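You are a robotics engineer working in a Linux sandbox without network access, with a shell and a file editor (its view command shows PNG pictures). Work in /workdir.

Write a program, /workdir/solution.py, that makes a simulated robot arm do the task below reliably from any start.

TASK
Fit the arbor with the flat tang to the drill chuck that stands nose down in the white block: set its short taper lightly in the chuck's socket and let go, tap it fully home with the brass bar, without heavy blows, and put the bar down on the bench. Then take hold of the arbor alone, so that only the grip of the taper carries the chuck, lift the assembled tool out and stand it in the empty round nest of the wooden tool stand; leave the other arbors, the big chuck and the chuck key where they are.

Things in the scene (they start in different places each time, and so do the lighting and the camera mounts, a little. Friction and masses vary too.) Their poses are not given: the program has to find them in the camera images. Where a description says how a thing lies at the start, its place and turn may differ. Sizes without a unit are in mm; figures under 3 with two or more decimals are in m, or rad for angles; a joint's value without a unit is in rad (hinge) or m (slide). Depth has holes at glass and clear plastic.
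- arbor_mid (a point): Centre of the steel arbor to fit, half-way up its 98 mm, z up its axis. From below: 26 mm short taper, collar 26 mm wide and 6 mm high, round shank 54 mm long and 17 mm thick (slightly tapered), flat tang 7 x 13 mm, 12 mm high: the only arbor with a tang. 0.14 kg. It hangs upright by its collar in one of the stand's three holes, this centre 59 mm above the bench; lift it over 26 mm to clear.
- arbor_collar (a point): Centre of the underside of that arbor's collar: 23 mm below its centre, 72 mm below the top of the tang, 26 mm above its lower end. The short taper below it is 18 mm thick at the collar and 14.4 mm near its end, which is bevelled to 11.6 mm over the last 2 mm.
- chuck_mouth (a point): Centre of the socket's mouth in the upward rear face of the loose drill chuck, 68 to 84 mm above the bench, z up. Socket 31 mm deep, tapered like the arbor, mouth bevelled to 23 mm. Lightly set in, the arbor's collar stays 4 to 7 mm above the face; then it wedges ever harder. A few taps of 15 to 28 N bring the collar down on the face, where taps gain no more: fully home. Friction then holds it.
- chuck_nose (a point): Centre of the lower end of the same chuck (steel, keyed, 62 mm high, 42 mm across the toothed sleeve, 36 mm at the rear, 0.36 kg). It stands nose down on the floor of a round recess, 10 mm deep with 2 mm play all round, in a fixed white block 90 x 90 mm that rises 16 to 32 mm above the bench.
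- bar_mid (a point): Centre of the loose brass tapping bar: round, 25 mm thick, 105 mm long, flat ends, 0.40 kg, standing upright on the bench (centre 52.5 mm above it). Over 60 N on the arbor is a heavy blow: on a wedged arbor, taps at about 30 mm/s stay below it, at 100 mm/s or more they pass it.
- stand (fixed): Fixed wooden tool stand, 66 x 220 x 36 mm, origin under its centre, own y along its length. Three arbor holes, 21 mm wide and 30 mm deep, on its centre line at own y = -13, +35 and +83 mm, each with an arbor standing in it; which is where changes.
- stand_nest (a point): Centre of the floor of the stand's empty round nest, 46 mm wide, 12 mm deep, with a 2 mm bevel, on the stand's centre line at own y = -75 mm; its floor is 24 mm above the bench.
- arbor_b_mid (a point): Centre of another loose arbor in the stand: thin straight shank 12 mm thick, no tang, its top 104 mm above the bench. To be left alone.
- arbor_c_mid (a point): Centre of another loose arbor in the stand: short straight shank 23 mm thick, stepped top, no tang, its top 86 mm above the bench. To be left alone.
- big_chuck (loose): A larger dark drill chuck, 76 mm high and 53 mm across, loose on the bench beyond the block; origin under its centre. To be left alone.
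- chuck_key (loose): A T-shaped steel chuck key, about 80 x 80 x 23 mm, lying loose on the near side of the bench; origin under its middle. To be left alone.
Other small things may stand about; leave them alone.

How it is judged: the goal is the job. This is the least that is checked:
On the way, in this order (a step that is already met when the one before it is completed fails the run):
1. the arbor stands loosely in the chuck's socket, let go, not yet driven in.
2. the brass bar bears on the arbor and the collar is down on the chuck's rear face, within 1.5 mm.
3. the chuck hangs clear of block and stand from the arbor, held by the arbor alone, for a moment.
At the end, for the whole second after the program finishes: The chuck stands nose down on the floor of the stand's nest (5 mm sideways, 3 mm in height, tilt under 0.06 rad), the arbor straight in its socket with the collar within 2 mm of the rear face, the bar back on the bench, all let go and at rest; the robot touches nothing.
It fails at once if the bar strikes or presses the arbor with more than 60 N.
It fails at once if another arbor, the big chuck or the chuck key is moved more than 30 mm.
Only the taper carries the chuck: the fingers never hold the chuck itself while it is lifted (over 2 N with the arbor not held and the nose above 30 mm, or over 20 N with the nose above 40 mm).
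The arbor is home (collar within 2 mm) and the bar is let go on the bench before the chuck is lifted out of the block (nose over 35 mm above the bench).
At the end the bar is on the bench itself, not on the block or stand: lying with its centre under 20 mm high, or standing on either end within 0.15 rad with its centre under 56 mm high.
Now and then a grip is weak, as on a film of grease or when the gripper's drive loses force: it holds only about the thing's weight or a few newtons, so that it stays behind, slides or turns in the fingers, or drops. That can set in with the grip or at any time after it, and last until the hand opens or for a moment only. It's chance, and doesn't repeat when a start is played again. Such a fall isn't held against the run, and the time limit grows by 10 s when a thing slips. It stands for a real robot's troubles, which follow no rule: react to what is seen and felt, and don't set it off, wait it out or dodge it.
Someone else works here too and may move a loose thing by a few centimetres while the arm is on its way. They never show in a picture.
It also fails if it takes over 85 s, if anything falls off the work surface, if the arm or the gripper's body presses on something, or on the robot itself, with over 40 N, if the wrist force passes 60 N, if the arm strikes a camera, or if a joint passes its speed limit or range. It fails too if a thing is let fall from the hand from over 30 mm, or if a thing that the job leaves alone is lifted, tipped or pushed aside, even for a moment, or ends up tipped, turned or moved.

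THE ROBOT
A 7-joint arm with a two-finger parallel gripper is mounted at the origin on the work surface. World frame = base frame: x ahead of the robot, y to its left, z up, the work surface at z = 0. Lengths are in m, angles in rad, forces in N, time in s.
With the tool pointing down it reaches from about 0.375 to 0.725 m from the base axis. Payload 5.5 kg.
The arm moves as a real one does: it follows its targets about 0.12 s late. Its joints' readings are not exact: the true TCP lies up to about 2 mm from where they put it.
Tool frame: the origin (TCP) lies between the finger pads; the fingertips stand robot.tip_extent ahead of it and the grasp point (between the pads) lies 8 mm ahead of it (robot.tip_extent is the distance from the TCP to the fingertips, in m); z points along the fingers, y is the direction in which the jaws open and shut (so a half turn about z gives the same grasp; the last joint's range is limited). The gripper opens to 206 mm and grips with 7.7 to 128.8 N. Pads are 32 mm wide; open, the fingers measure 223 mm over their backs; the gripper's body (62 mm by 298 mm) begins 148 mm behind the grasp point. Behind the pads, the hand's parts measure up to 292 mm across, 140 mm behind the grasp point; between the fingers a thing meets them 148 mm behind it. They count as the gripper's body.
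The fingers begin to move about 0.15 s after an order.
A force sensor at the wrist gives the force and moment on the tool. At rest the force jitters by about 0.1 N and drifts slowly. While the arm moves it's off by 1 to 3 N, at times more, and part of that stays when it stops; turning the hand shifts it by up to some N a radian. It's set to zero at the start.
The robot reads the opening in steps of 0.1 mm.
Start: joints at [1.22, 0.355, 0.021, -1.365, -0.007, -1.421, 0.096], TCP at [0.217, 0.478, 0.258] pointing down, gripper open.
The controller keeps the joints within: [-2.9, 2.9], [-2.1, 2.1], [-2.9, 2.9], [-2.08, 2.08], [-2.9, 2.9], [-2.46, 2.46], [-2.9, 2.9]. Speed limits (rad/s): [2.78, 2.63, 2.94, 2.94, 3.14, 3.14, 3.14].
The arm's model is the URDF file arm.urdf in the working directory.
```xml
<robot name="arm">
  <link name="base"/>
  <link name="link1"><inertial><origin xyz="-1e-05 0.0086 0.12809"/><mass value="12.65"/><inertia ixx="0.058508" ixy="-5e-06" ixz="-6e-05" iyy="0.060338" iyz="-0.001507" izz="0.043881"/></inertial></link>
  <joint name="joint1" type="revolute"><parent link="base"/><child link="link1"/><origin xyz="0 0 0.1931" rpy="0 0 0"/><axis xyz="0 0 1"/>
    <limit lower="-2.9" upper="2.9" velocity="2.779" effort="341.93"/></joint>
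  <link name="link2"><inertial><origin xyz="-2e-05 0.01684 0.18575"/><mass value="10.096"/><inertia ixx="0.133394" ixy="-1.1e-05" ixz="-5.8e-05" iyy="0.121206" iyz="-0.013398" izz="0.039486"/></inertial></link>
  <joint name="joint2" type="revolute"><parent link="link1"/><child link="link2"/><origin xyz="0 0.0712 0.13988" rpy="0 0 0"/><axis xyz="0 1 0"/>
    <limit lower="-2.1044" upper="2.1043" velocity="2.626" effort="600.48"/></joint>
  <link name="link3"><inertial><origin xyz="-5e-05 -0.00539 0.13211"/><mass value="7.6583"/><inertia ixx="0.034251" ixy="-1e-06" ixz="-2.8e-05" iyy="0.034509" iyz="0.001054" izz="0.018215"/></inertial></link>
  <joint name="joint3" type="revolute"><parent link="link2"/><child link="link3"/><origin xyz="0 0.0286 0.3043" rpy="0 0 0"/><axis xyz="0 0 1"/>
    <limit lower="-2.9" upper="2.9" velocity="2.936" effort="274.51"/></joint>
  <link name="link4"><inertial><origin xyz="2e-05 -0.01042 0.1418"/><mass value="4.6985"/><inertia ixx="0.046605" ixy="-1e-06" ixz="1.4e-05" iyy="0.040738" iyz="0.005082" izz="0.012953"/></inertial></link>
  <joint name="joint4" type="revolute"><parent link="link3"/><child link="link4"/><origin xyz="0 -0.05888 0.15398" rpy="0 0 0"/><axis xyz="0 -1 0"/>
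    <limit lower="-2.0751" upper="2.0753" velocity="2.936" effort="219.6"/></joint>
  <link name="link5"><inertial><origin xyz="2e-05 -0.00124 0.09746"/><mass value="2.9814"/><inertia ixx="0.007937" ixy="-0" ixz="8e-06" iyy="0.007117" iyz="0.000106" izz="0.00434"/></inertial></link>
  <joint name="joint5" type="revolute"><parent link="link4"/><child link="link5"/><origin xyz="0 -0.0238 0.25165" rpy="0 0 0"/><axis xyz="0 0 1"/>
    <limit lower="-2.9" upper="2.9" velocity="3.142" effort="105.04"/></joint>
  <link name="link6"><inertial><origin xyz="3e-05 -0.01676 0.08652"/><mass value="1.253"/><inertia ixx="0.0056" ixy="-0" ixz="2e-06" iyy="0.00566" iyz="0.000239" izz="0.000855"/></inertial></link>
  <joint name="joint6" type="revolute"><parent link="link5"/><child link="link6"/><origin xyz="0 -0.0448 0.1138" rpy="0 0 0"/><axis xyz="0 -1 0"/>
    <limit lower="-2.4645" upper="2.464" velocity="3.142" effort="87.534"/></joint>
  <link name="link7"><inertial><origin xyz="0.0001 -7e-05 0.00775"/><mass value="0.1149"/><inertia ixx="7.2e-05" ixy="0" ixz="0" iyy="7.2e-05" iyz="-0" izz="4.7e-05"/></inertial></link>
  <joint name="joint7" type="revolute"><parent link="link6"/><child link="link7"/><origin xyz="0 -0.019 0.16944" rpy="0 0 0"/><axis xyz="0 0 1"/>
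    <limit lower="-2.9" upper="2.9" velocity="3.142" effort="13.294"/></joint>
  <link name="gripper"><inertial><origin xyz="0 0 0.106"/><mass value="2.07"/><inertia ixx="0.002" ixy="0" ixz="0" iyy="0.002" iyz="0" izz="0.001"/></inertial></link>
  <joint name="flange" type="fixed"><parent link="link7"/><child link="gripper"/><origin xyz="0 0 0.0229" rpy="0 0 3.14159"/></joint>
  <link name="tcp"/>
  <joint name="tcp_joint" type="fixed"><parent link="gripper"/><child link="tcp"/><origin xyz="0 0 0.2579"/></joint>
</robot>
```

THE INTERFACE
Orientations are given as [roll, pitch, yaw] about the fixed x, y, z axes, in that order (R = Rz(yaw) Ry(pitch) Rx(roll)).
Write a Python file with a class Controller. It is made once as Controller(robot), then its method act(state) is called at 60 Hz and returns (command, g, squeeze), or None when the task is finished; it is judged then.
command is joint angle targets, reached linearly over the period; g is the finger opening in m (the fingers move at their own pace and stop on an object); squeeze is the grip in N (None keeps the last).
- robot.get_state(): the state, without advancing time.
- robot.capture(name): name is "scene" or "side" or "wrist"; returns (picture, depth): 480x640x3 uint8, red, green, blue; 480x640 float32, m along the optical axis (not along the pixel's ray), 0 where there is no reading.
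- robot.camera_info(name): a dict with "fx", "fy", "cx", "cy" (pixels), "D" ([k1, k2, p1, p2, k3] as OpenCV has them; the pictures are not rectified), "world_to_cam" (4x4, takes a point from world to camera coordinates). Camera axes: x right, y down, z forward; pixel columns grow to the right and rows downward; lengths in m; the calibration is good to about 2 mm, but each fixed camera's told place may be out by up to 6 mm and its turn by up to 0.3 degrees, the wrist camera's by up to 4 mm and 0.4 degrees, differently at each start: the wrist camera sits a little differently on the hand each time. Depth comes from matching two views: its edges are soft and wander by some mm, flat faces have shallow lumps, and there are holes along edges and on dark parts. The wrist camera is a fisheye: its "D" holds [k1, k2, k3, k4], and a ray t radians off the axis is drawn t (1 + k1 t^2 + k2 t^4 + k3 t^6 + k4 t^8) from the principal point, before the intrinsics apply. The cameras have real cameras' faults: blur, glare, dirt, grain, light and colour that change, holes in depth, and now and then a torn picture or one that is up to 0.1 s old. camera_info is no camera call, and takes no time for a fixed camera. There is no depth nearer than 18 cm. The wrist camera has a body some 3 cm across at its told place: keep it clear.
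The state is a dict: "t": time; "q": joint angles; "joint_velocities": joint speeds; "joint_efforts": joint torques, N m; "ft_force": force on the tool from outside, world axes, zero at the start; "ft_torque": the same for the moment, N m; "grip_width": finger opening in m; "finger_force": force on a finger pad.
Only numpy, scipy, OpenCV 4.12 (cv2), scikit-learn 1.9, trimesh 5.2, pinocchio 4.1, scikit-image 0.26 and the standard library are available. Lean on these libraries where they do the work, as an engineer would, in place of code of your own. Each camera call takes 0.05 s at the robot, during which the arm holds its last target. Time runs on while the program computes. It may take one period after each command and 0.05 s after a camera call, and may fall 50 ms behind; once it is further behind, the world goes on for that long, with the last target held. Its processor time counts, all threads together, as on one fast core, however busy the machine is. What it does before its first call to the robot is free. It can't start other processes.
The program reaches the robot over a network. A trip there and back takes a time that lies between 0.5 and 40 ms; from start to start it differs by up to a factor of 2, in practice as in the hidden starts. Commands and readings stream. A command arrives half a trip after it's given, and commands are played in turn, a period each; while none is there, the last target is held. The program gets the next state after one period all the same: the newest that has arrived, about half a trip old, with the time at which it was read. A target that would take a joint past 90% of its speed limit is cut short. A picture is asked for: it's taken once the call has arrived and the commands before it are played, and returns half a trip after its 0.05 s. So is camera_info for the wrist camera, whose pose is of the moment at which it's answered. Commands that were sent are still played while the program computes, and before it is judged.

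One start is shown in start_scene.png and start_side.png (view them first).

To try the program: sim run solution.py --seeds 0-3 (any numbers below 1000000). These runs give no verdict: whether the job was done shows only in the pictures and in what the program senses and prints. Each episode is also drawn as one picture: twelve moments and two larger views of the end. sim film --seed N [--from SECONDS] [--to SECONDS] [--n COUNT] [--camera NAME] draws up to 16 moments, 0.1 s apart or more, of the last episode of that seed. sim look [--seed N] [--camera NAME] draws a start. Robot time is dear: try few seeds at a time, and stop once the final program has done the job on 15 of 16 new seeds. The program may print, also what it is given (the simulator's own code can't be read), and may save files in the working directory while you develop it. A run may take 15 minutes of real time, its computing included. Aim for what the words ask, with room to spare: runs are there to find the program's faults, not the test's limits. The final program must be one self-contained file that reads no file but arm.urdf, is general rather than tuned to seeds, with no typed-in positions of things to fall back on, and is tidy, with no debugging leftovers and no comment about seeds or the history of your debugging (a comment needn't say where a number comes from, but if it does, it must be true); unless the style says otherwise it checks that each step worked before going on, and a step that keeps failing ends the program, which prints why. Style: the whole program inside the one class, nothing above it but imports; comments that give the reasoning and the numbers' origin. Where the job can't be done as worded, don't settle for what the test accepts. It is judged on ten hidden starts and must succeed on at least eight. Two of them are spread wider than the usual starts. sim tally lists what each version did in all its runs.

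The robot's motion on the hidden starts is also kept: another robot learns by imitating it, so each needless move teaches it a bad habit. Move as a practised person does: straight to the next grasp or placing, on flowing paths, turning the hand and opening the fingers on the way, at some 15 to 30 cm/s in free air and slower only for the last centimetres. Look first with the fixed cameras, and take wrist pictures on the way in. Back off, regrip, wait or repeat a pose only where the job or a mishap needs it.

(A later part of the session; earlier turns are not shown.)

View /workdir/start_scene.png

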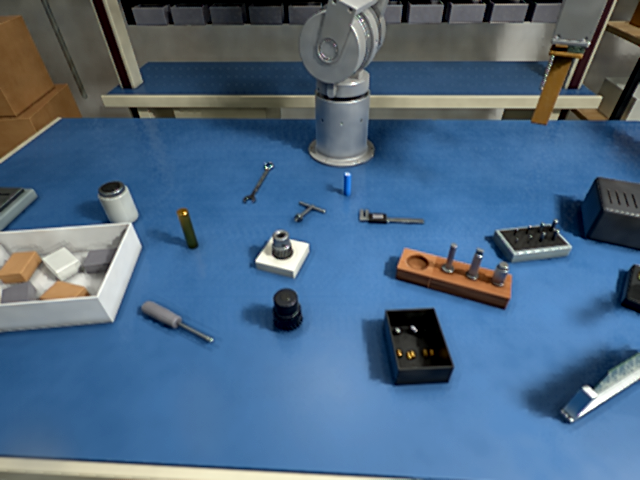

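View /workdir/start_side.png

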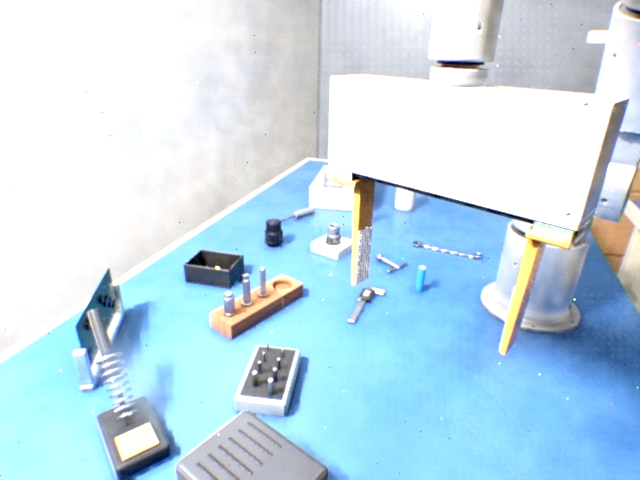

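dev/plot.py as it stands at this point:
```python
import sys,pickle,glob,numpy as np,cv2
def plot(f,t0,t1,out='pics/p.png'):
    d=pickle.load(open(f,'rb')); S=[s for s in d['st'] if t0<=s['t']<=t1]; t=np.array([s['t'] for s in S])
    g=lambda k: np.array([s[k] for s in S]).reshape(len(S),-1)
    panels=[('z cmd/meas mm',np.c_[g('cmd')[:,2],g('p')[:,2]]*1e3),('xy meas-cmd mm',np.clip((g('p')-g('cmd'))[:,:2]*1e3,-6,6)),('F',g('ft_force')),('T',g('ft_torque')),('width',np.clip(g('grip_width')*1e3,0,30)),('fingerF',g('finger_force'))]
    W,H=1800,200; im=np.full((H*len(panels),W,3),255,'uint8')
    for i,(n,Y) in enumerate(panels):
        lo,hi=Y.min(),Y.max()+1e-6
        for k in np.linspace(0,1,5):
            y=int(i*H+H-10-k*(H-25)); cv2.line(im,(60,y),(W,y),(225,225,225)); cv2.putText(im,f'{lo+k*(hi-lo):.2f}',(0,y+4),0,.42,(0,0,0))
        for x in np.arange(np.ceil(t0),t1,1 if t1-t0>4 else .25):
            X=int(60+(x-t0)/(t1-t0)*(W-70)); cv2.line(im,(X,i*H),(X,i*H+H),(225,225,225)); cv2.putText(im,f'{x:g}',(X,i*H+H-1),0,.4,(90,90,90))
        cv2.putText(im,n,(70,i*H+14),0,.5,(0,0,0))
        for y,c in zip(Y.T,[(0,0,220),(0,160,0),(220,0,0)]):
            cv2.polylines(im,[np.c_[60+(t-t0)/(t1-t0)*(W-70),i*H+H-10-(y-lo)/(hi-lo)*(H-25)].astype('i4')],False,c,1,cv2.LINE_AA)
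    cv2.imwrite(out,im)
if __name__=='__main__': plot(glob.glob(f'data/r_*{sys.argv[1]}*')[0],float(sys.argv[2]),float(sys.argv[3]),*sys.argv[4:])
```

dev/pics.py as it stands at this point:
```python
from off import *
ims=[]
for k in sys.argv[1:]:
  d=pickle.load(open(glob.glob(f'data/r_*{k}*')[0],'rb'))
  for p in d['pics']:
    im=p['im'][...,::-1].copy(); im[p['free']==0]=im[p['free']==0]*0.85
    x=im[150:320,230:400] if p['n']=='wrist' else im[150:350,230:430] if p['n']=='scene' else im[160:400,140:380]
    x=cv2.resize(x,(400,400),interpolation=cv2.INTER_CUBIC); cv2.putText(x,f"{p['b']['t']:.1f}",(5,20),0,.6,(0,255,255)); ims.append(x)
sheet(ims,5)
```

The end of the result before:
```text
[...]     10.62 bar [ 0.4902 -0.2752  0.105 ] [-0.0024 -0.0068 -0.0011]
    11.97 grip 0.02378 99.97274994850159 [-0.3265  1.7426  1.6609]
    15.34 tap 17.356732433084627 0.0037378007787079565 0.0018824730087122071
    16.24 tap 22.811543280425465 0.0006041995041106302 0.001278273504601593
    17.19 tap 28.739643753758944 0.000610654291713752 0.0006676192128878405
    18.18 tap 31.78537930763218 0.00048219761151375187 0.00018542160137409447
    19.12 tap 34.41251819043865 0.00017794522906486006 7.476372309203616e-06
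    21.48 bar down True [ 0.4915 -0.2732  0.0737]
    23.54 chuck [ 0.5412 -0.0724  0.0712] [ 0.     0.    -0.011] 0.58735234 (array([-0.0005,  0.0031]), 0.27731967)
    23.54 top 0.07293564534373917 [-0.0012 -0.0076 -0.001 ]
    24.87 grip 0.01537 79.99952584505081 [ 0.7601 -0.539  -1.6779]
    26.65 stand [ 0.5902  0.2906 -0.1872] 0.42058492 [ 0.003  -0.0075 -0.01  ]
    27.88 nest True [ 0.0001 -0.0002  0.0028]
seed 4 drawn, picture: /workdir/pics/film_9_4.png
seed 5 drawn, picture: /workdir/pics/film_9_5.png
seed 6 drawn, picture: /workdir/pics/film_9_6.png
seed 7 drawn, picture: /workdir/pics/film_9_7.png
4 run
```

```bash
cd /workdir; python3 dev/plot.py f6f6 19.5 20.8; python3 dev/plot.py c922 3.5 8 pics/p2.png; python3 dev/plot.py a7fe 20.3 29 pics/p3.png; python3 dev/pics.py f6f6 c922 a7fe
```

View /workdir/pics/p.png

View /workdir/pics/p2.png

View /workdir/pics/p3.png

View /workdir/pics/t.png

```text
Traceback (most recent call last):
  File "/workdir/dev/plot.py", line 17, in <module>
    if __name__=='__main__': plot(glob.glob(f'data/r_*{sys.argv[1]}*')[0],float(sys.argv[2]),float(sys.argv[3]),*sys.argv[4:])
                                  ~~~~~~~~~~~~~~~~~~~~~~~~~~~~~~~~~~~~^^^
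IndexError: list index out of range
Traceback (most recent call last):
  File "/workdir/dev/pics.py", line 4, in <module>
    d=pickle.load(open(glob.glob(f'data/r_*{k}*')[0],'rb'))
                       ~~~~~~~~~~~~~~~~~~~~~~~~~~^^^
IndexError: list index out of range
```

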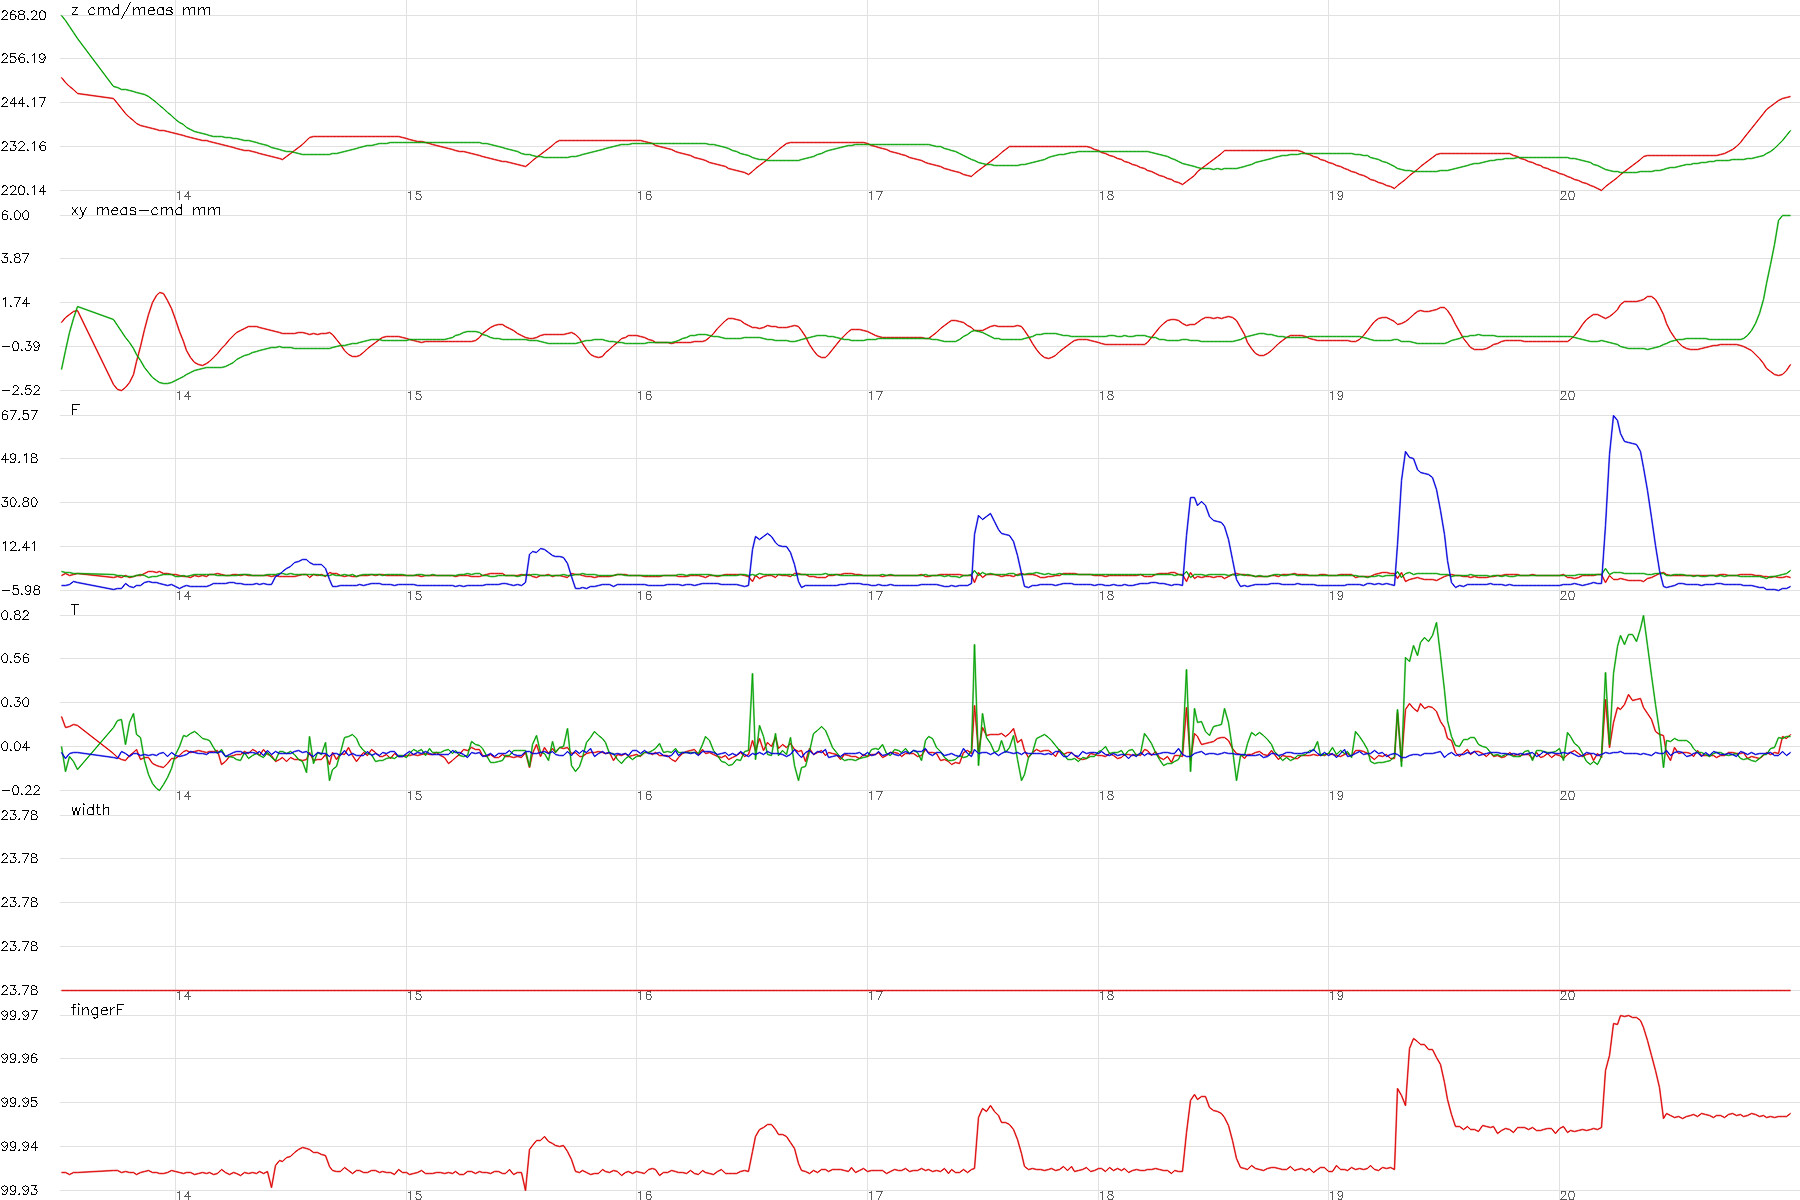

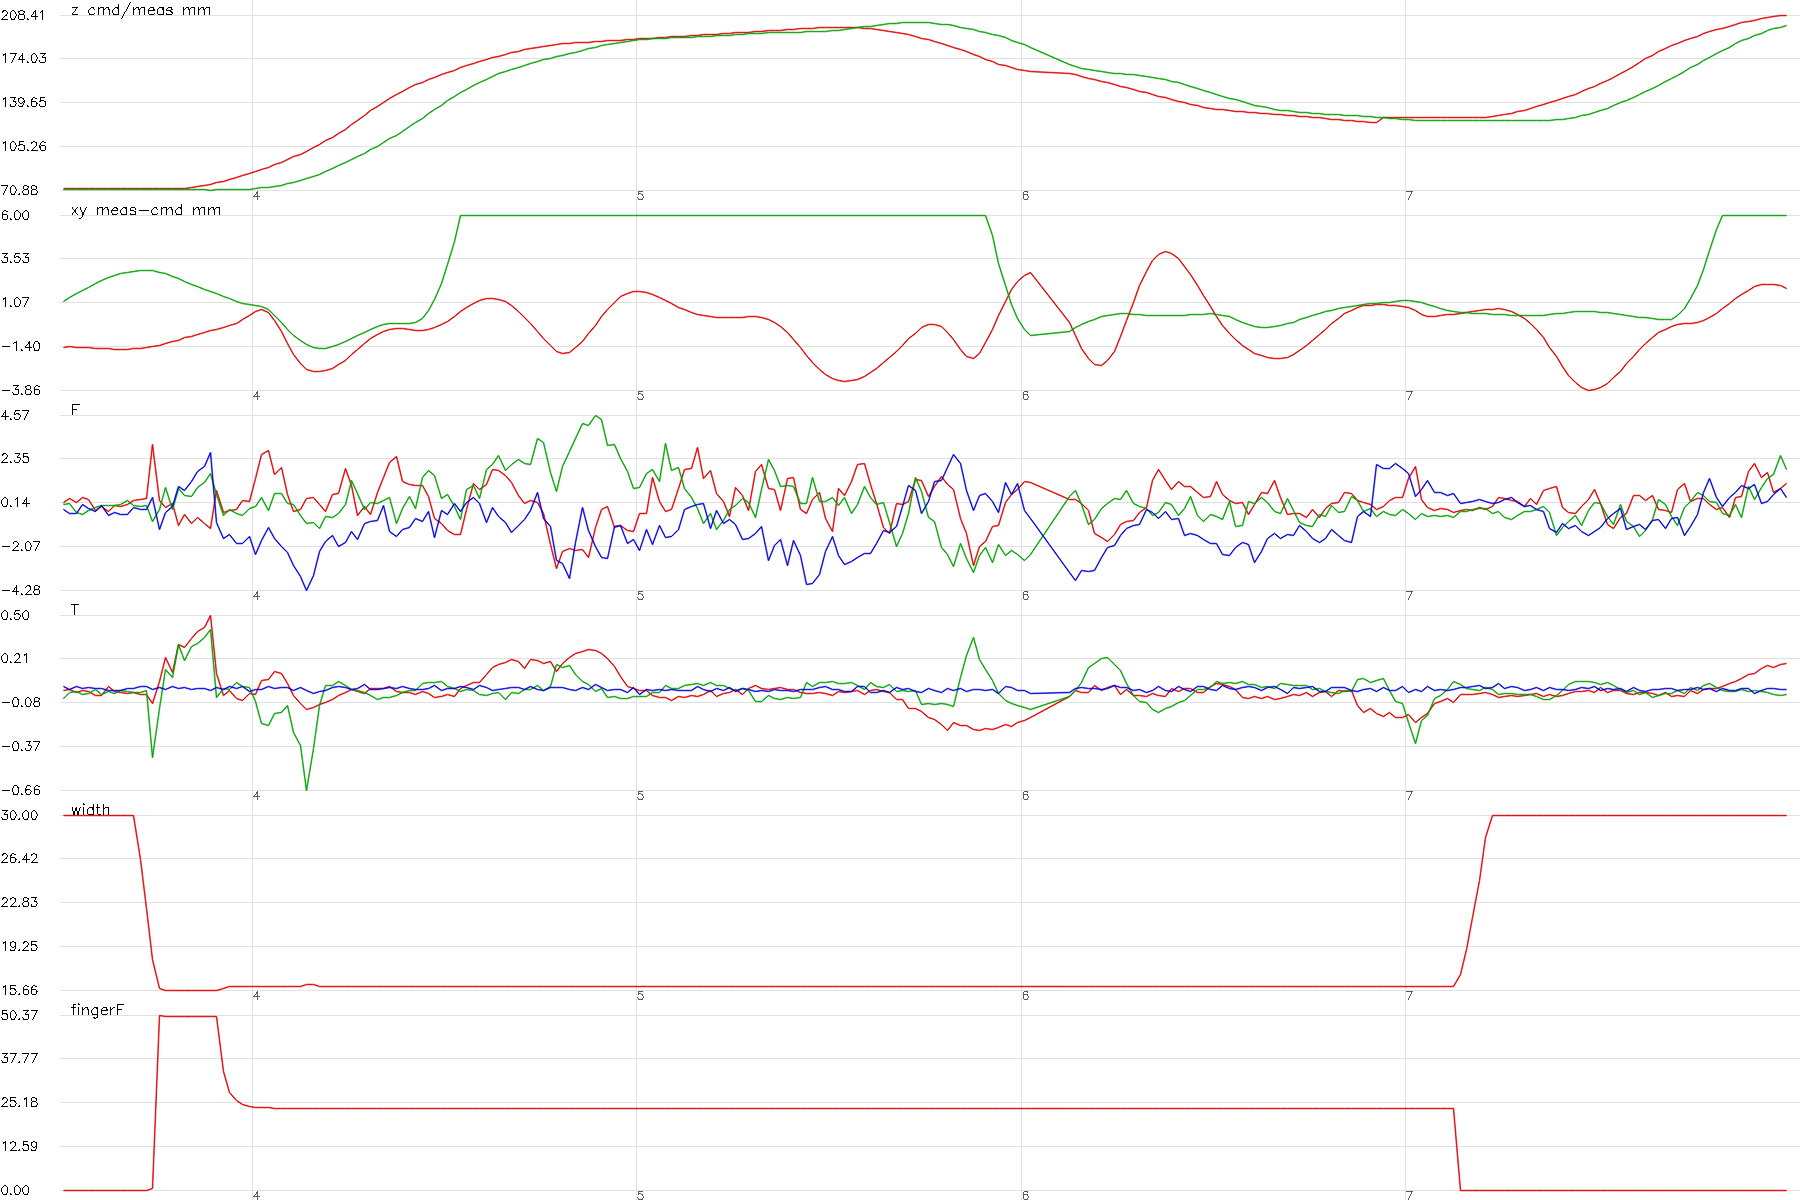

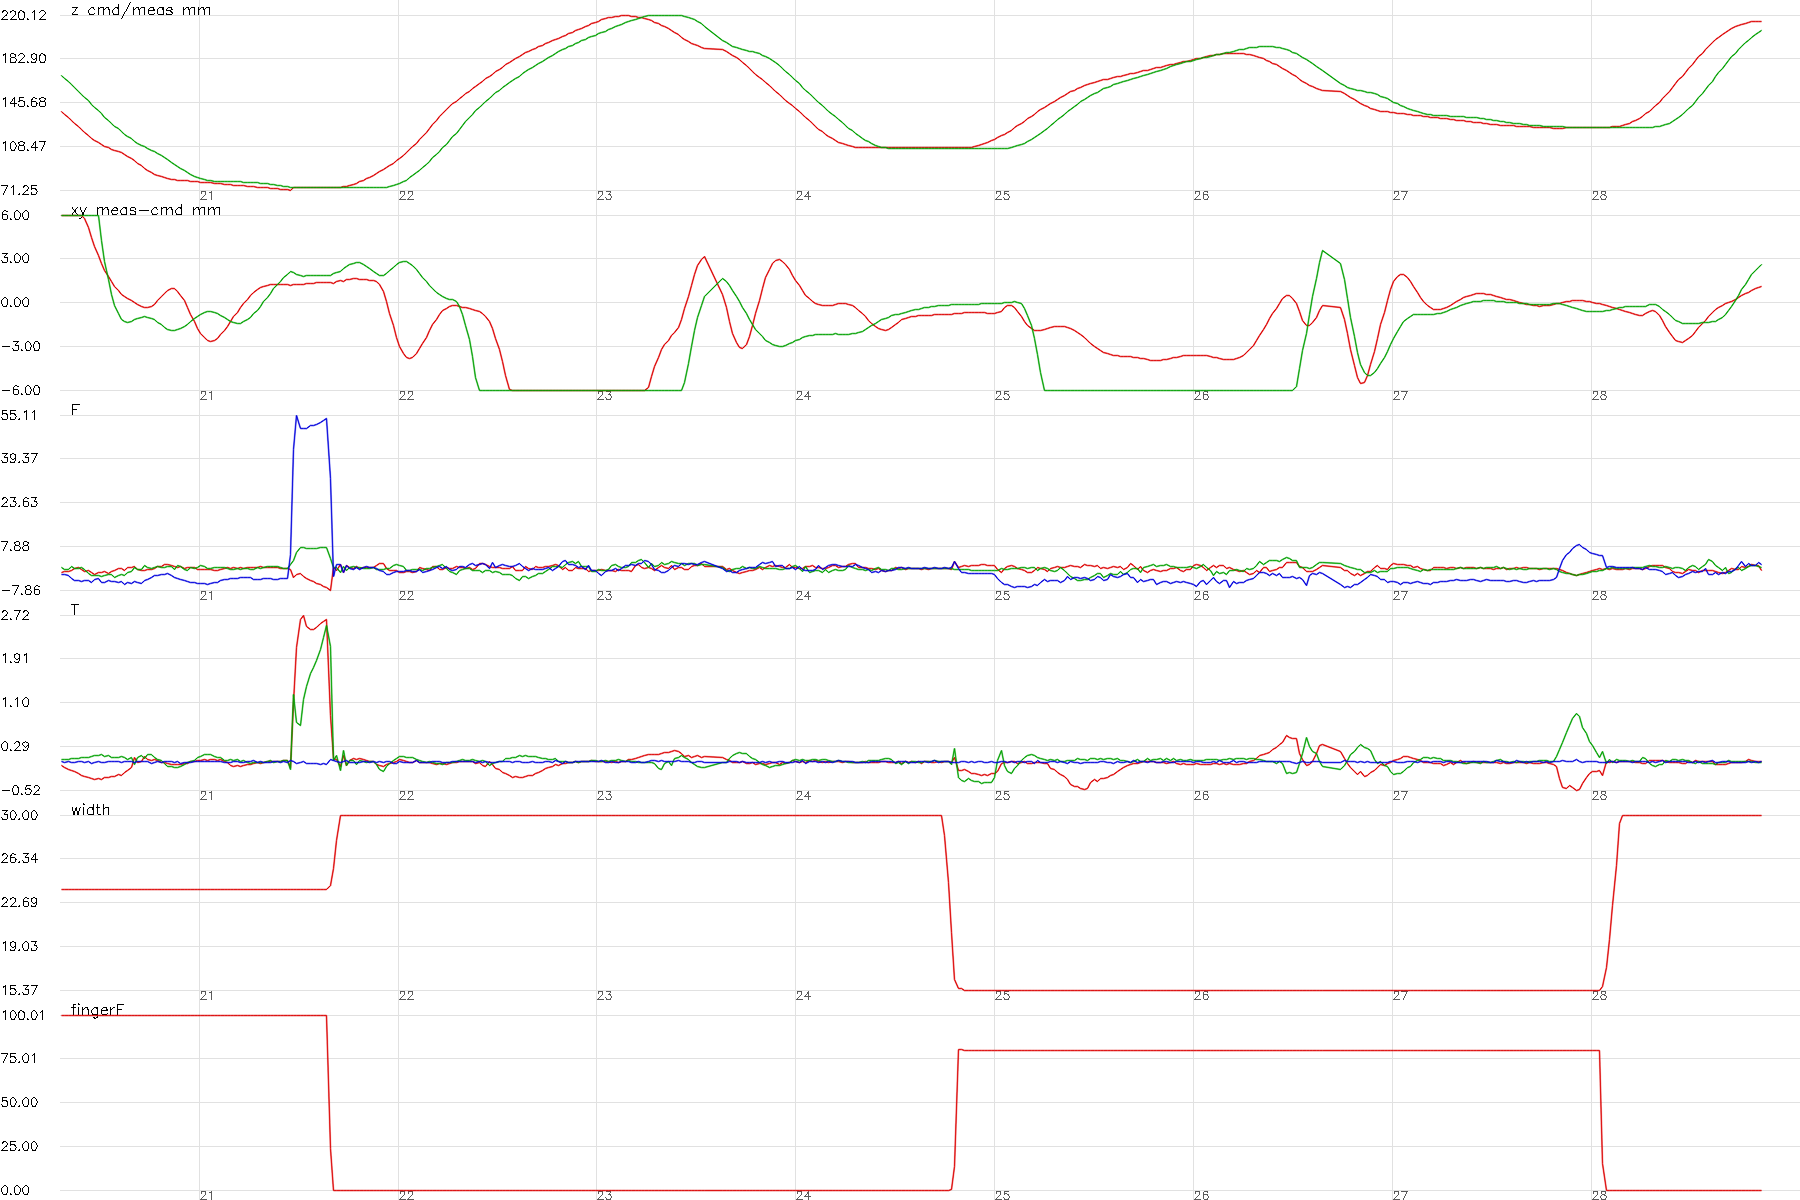

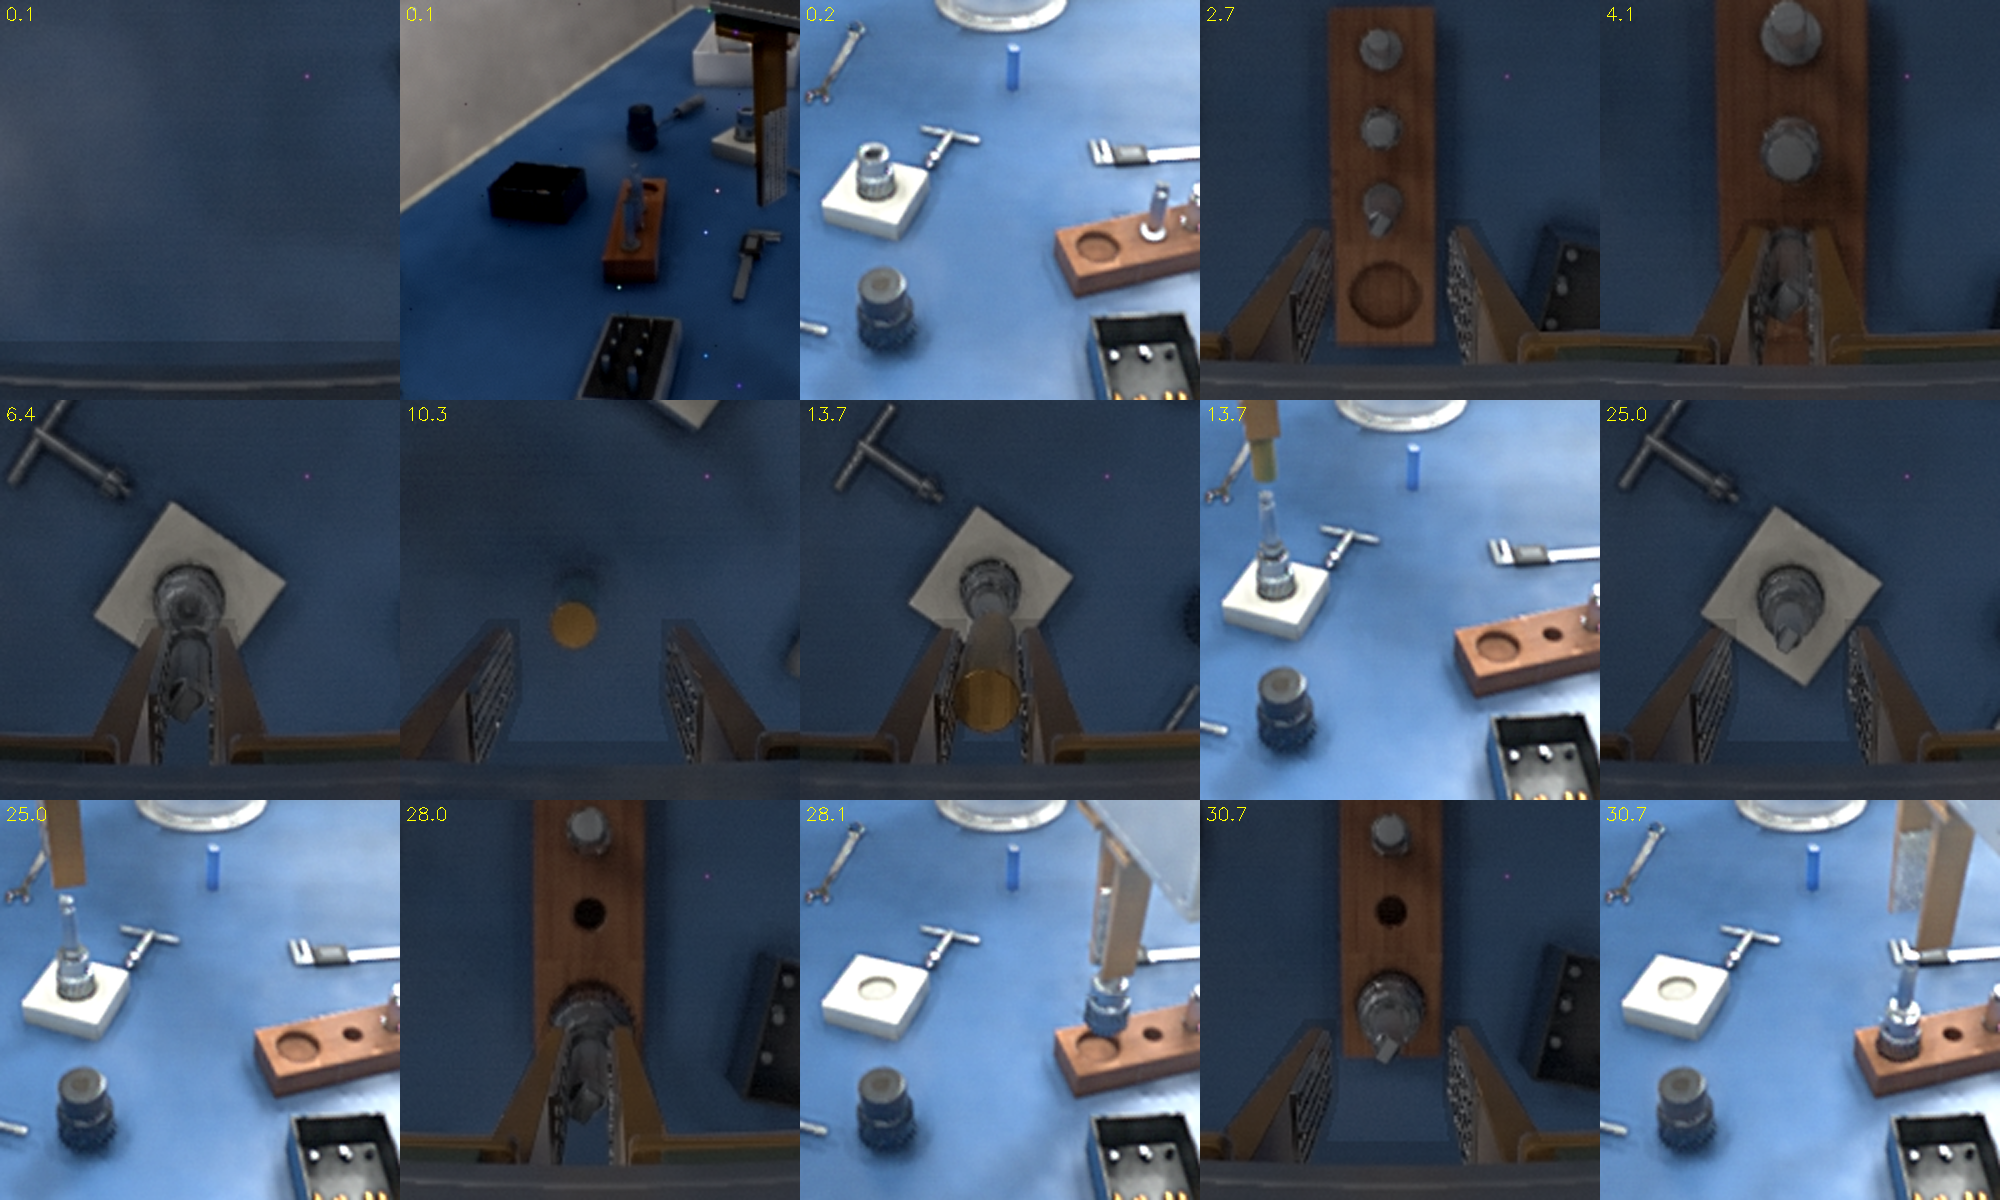

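```bash
cd /workdir; python3 dev/pics.py c922 a7fe; sim film --seed 5 --from 3.8 --to 8.3 --n 16 --camera side
```

View /workdir/pics/t.png

```text
picture: /workdir/pics/part_0_5.png
```

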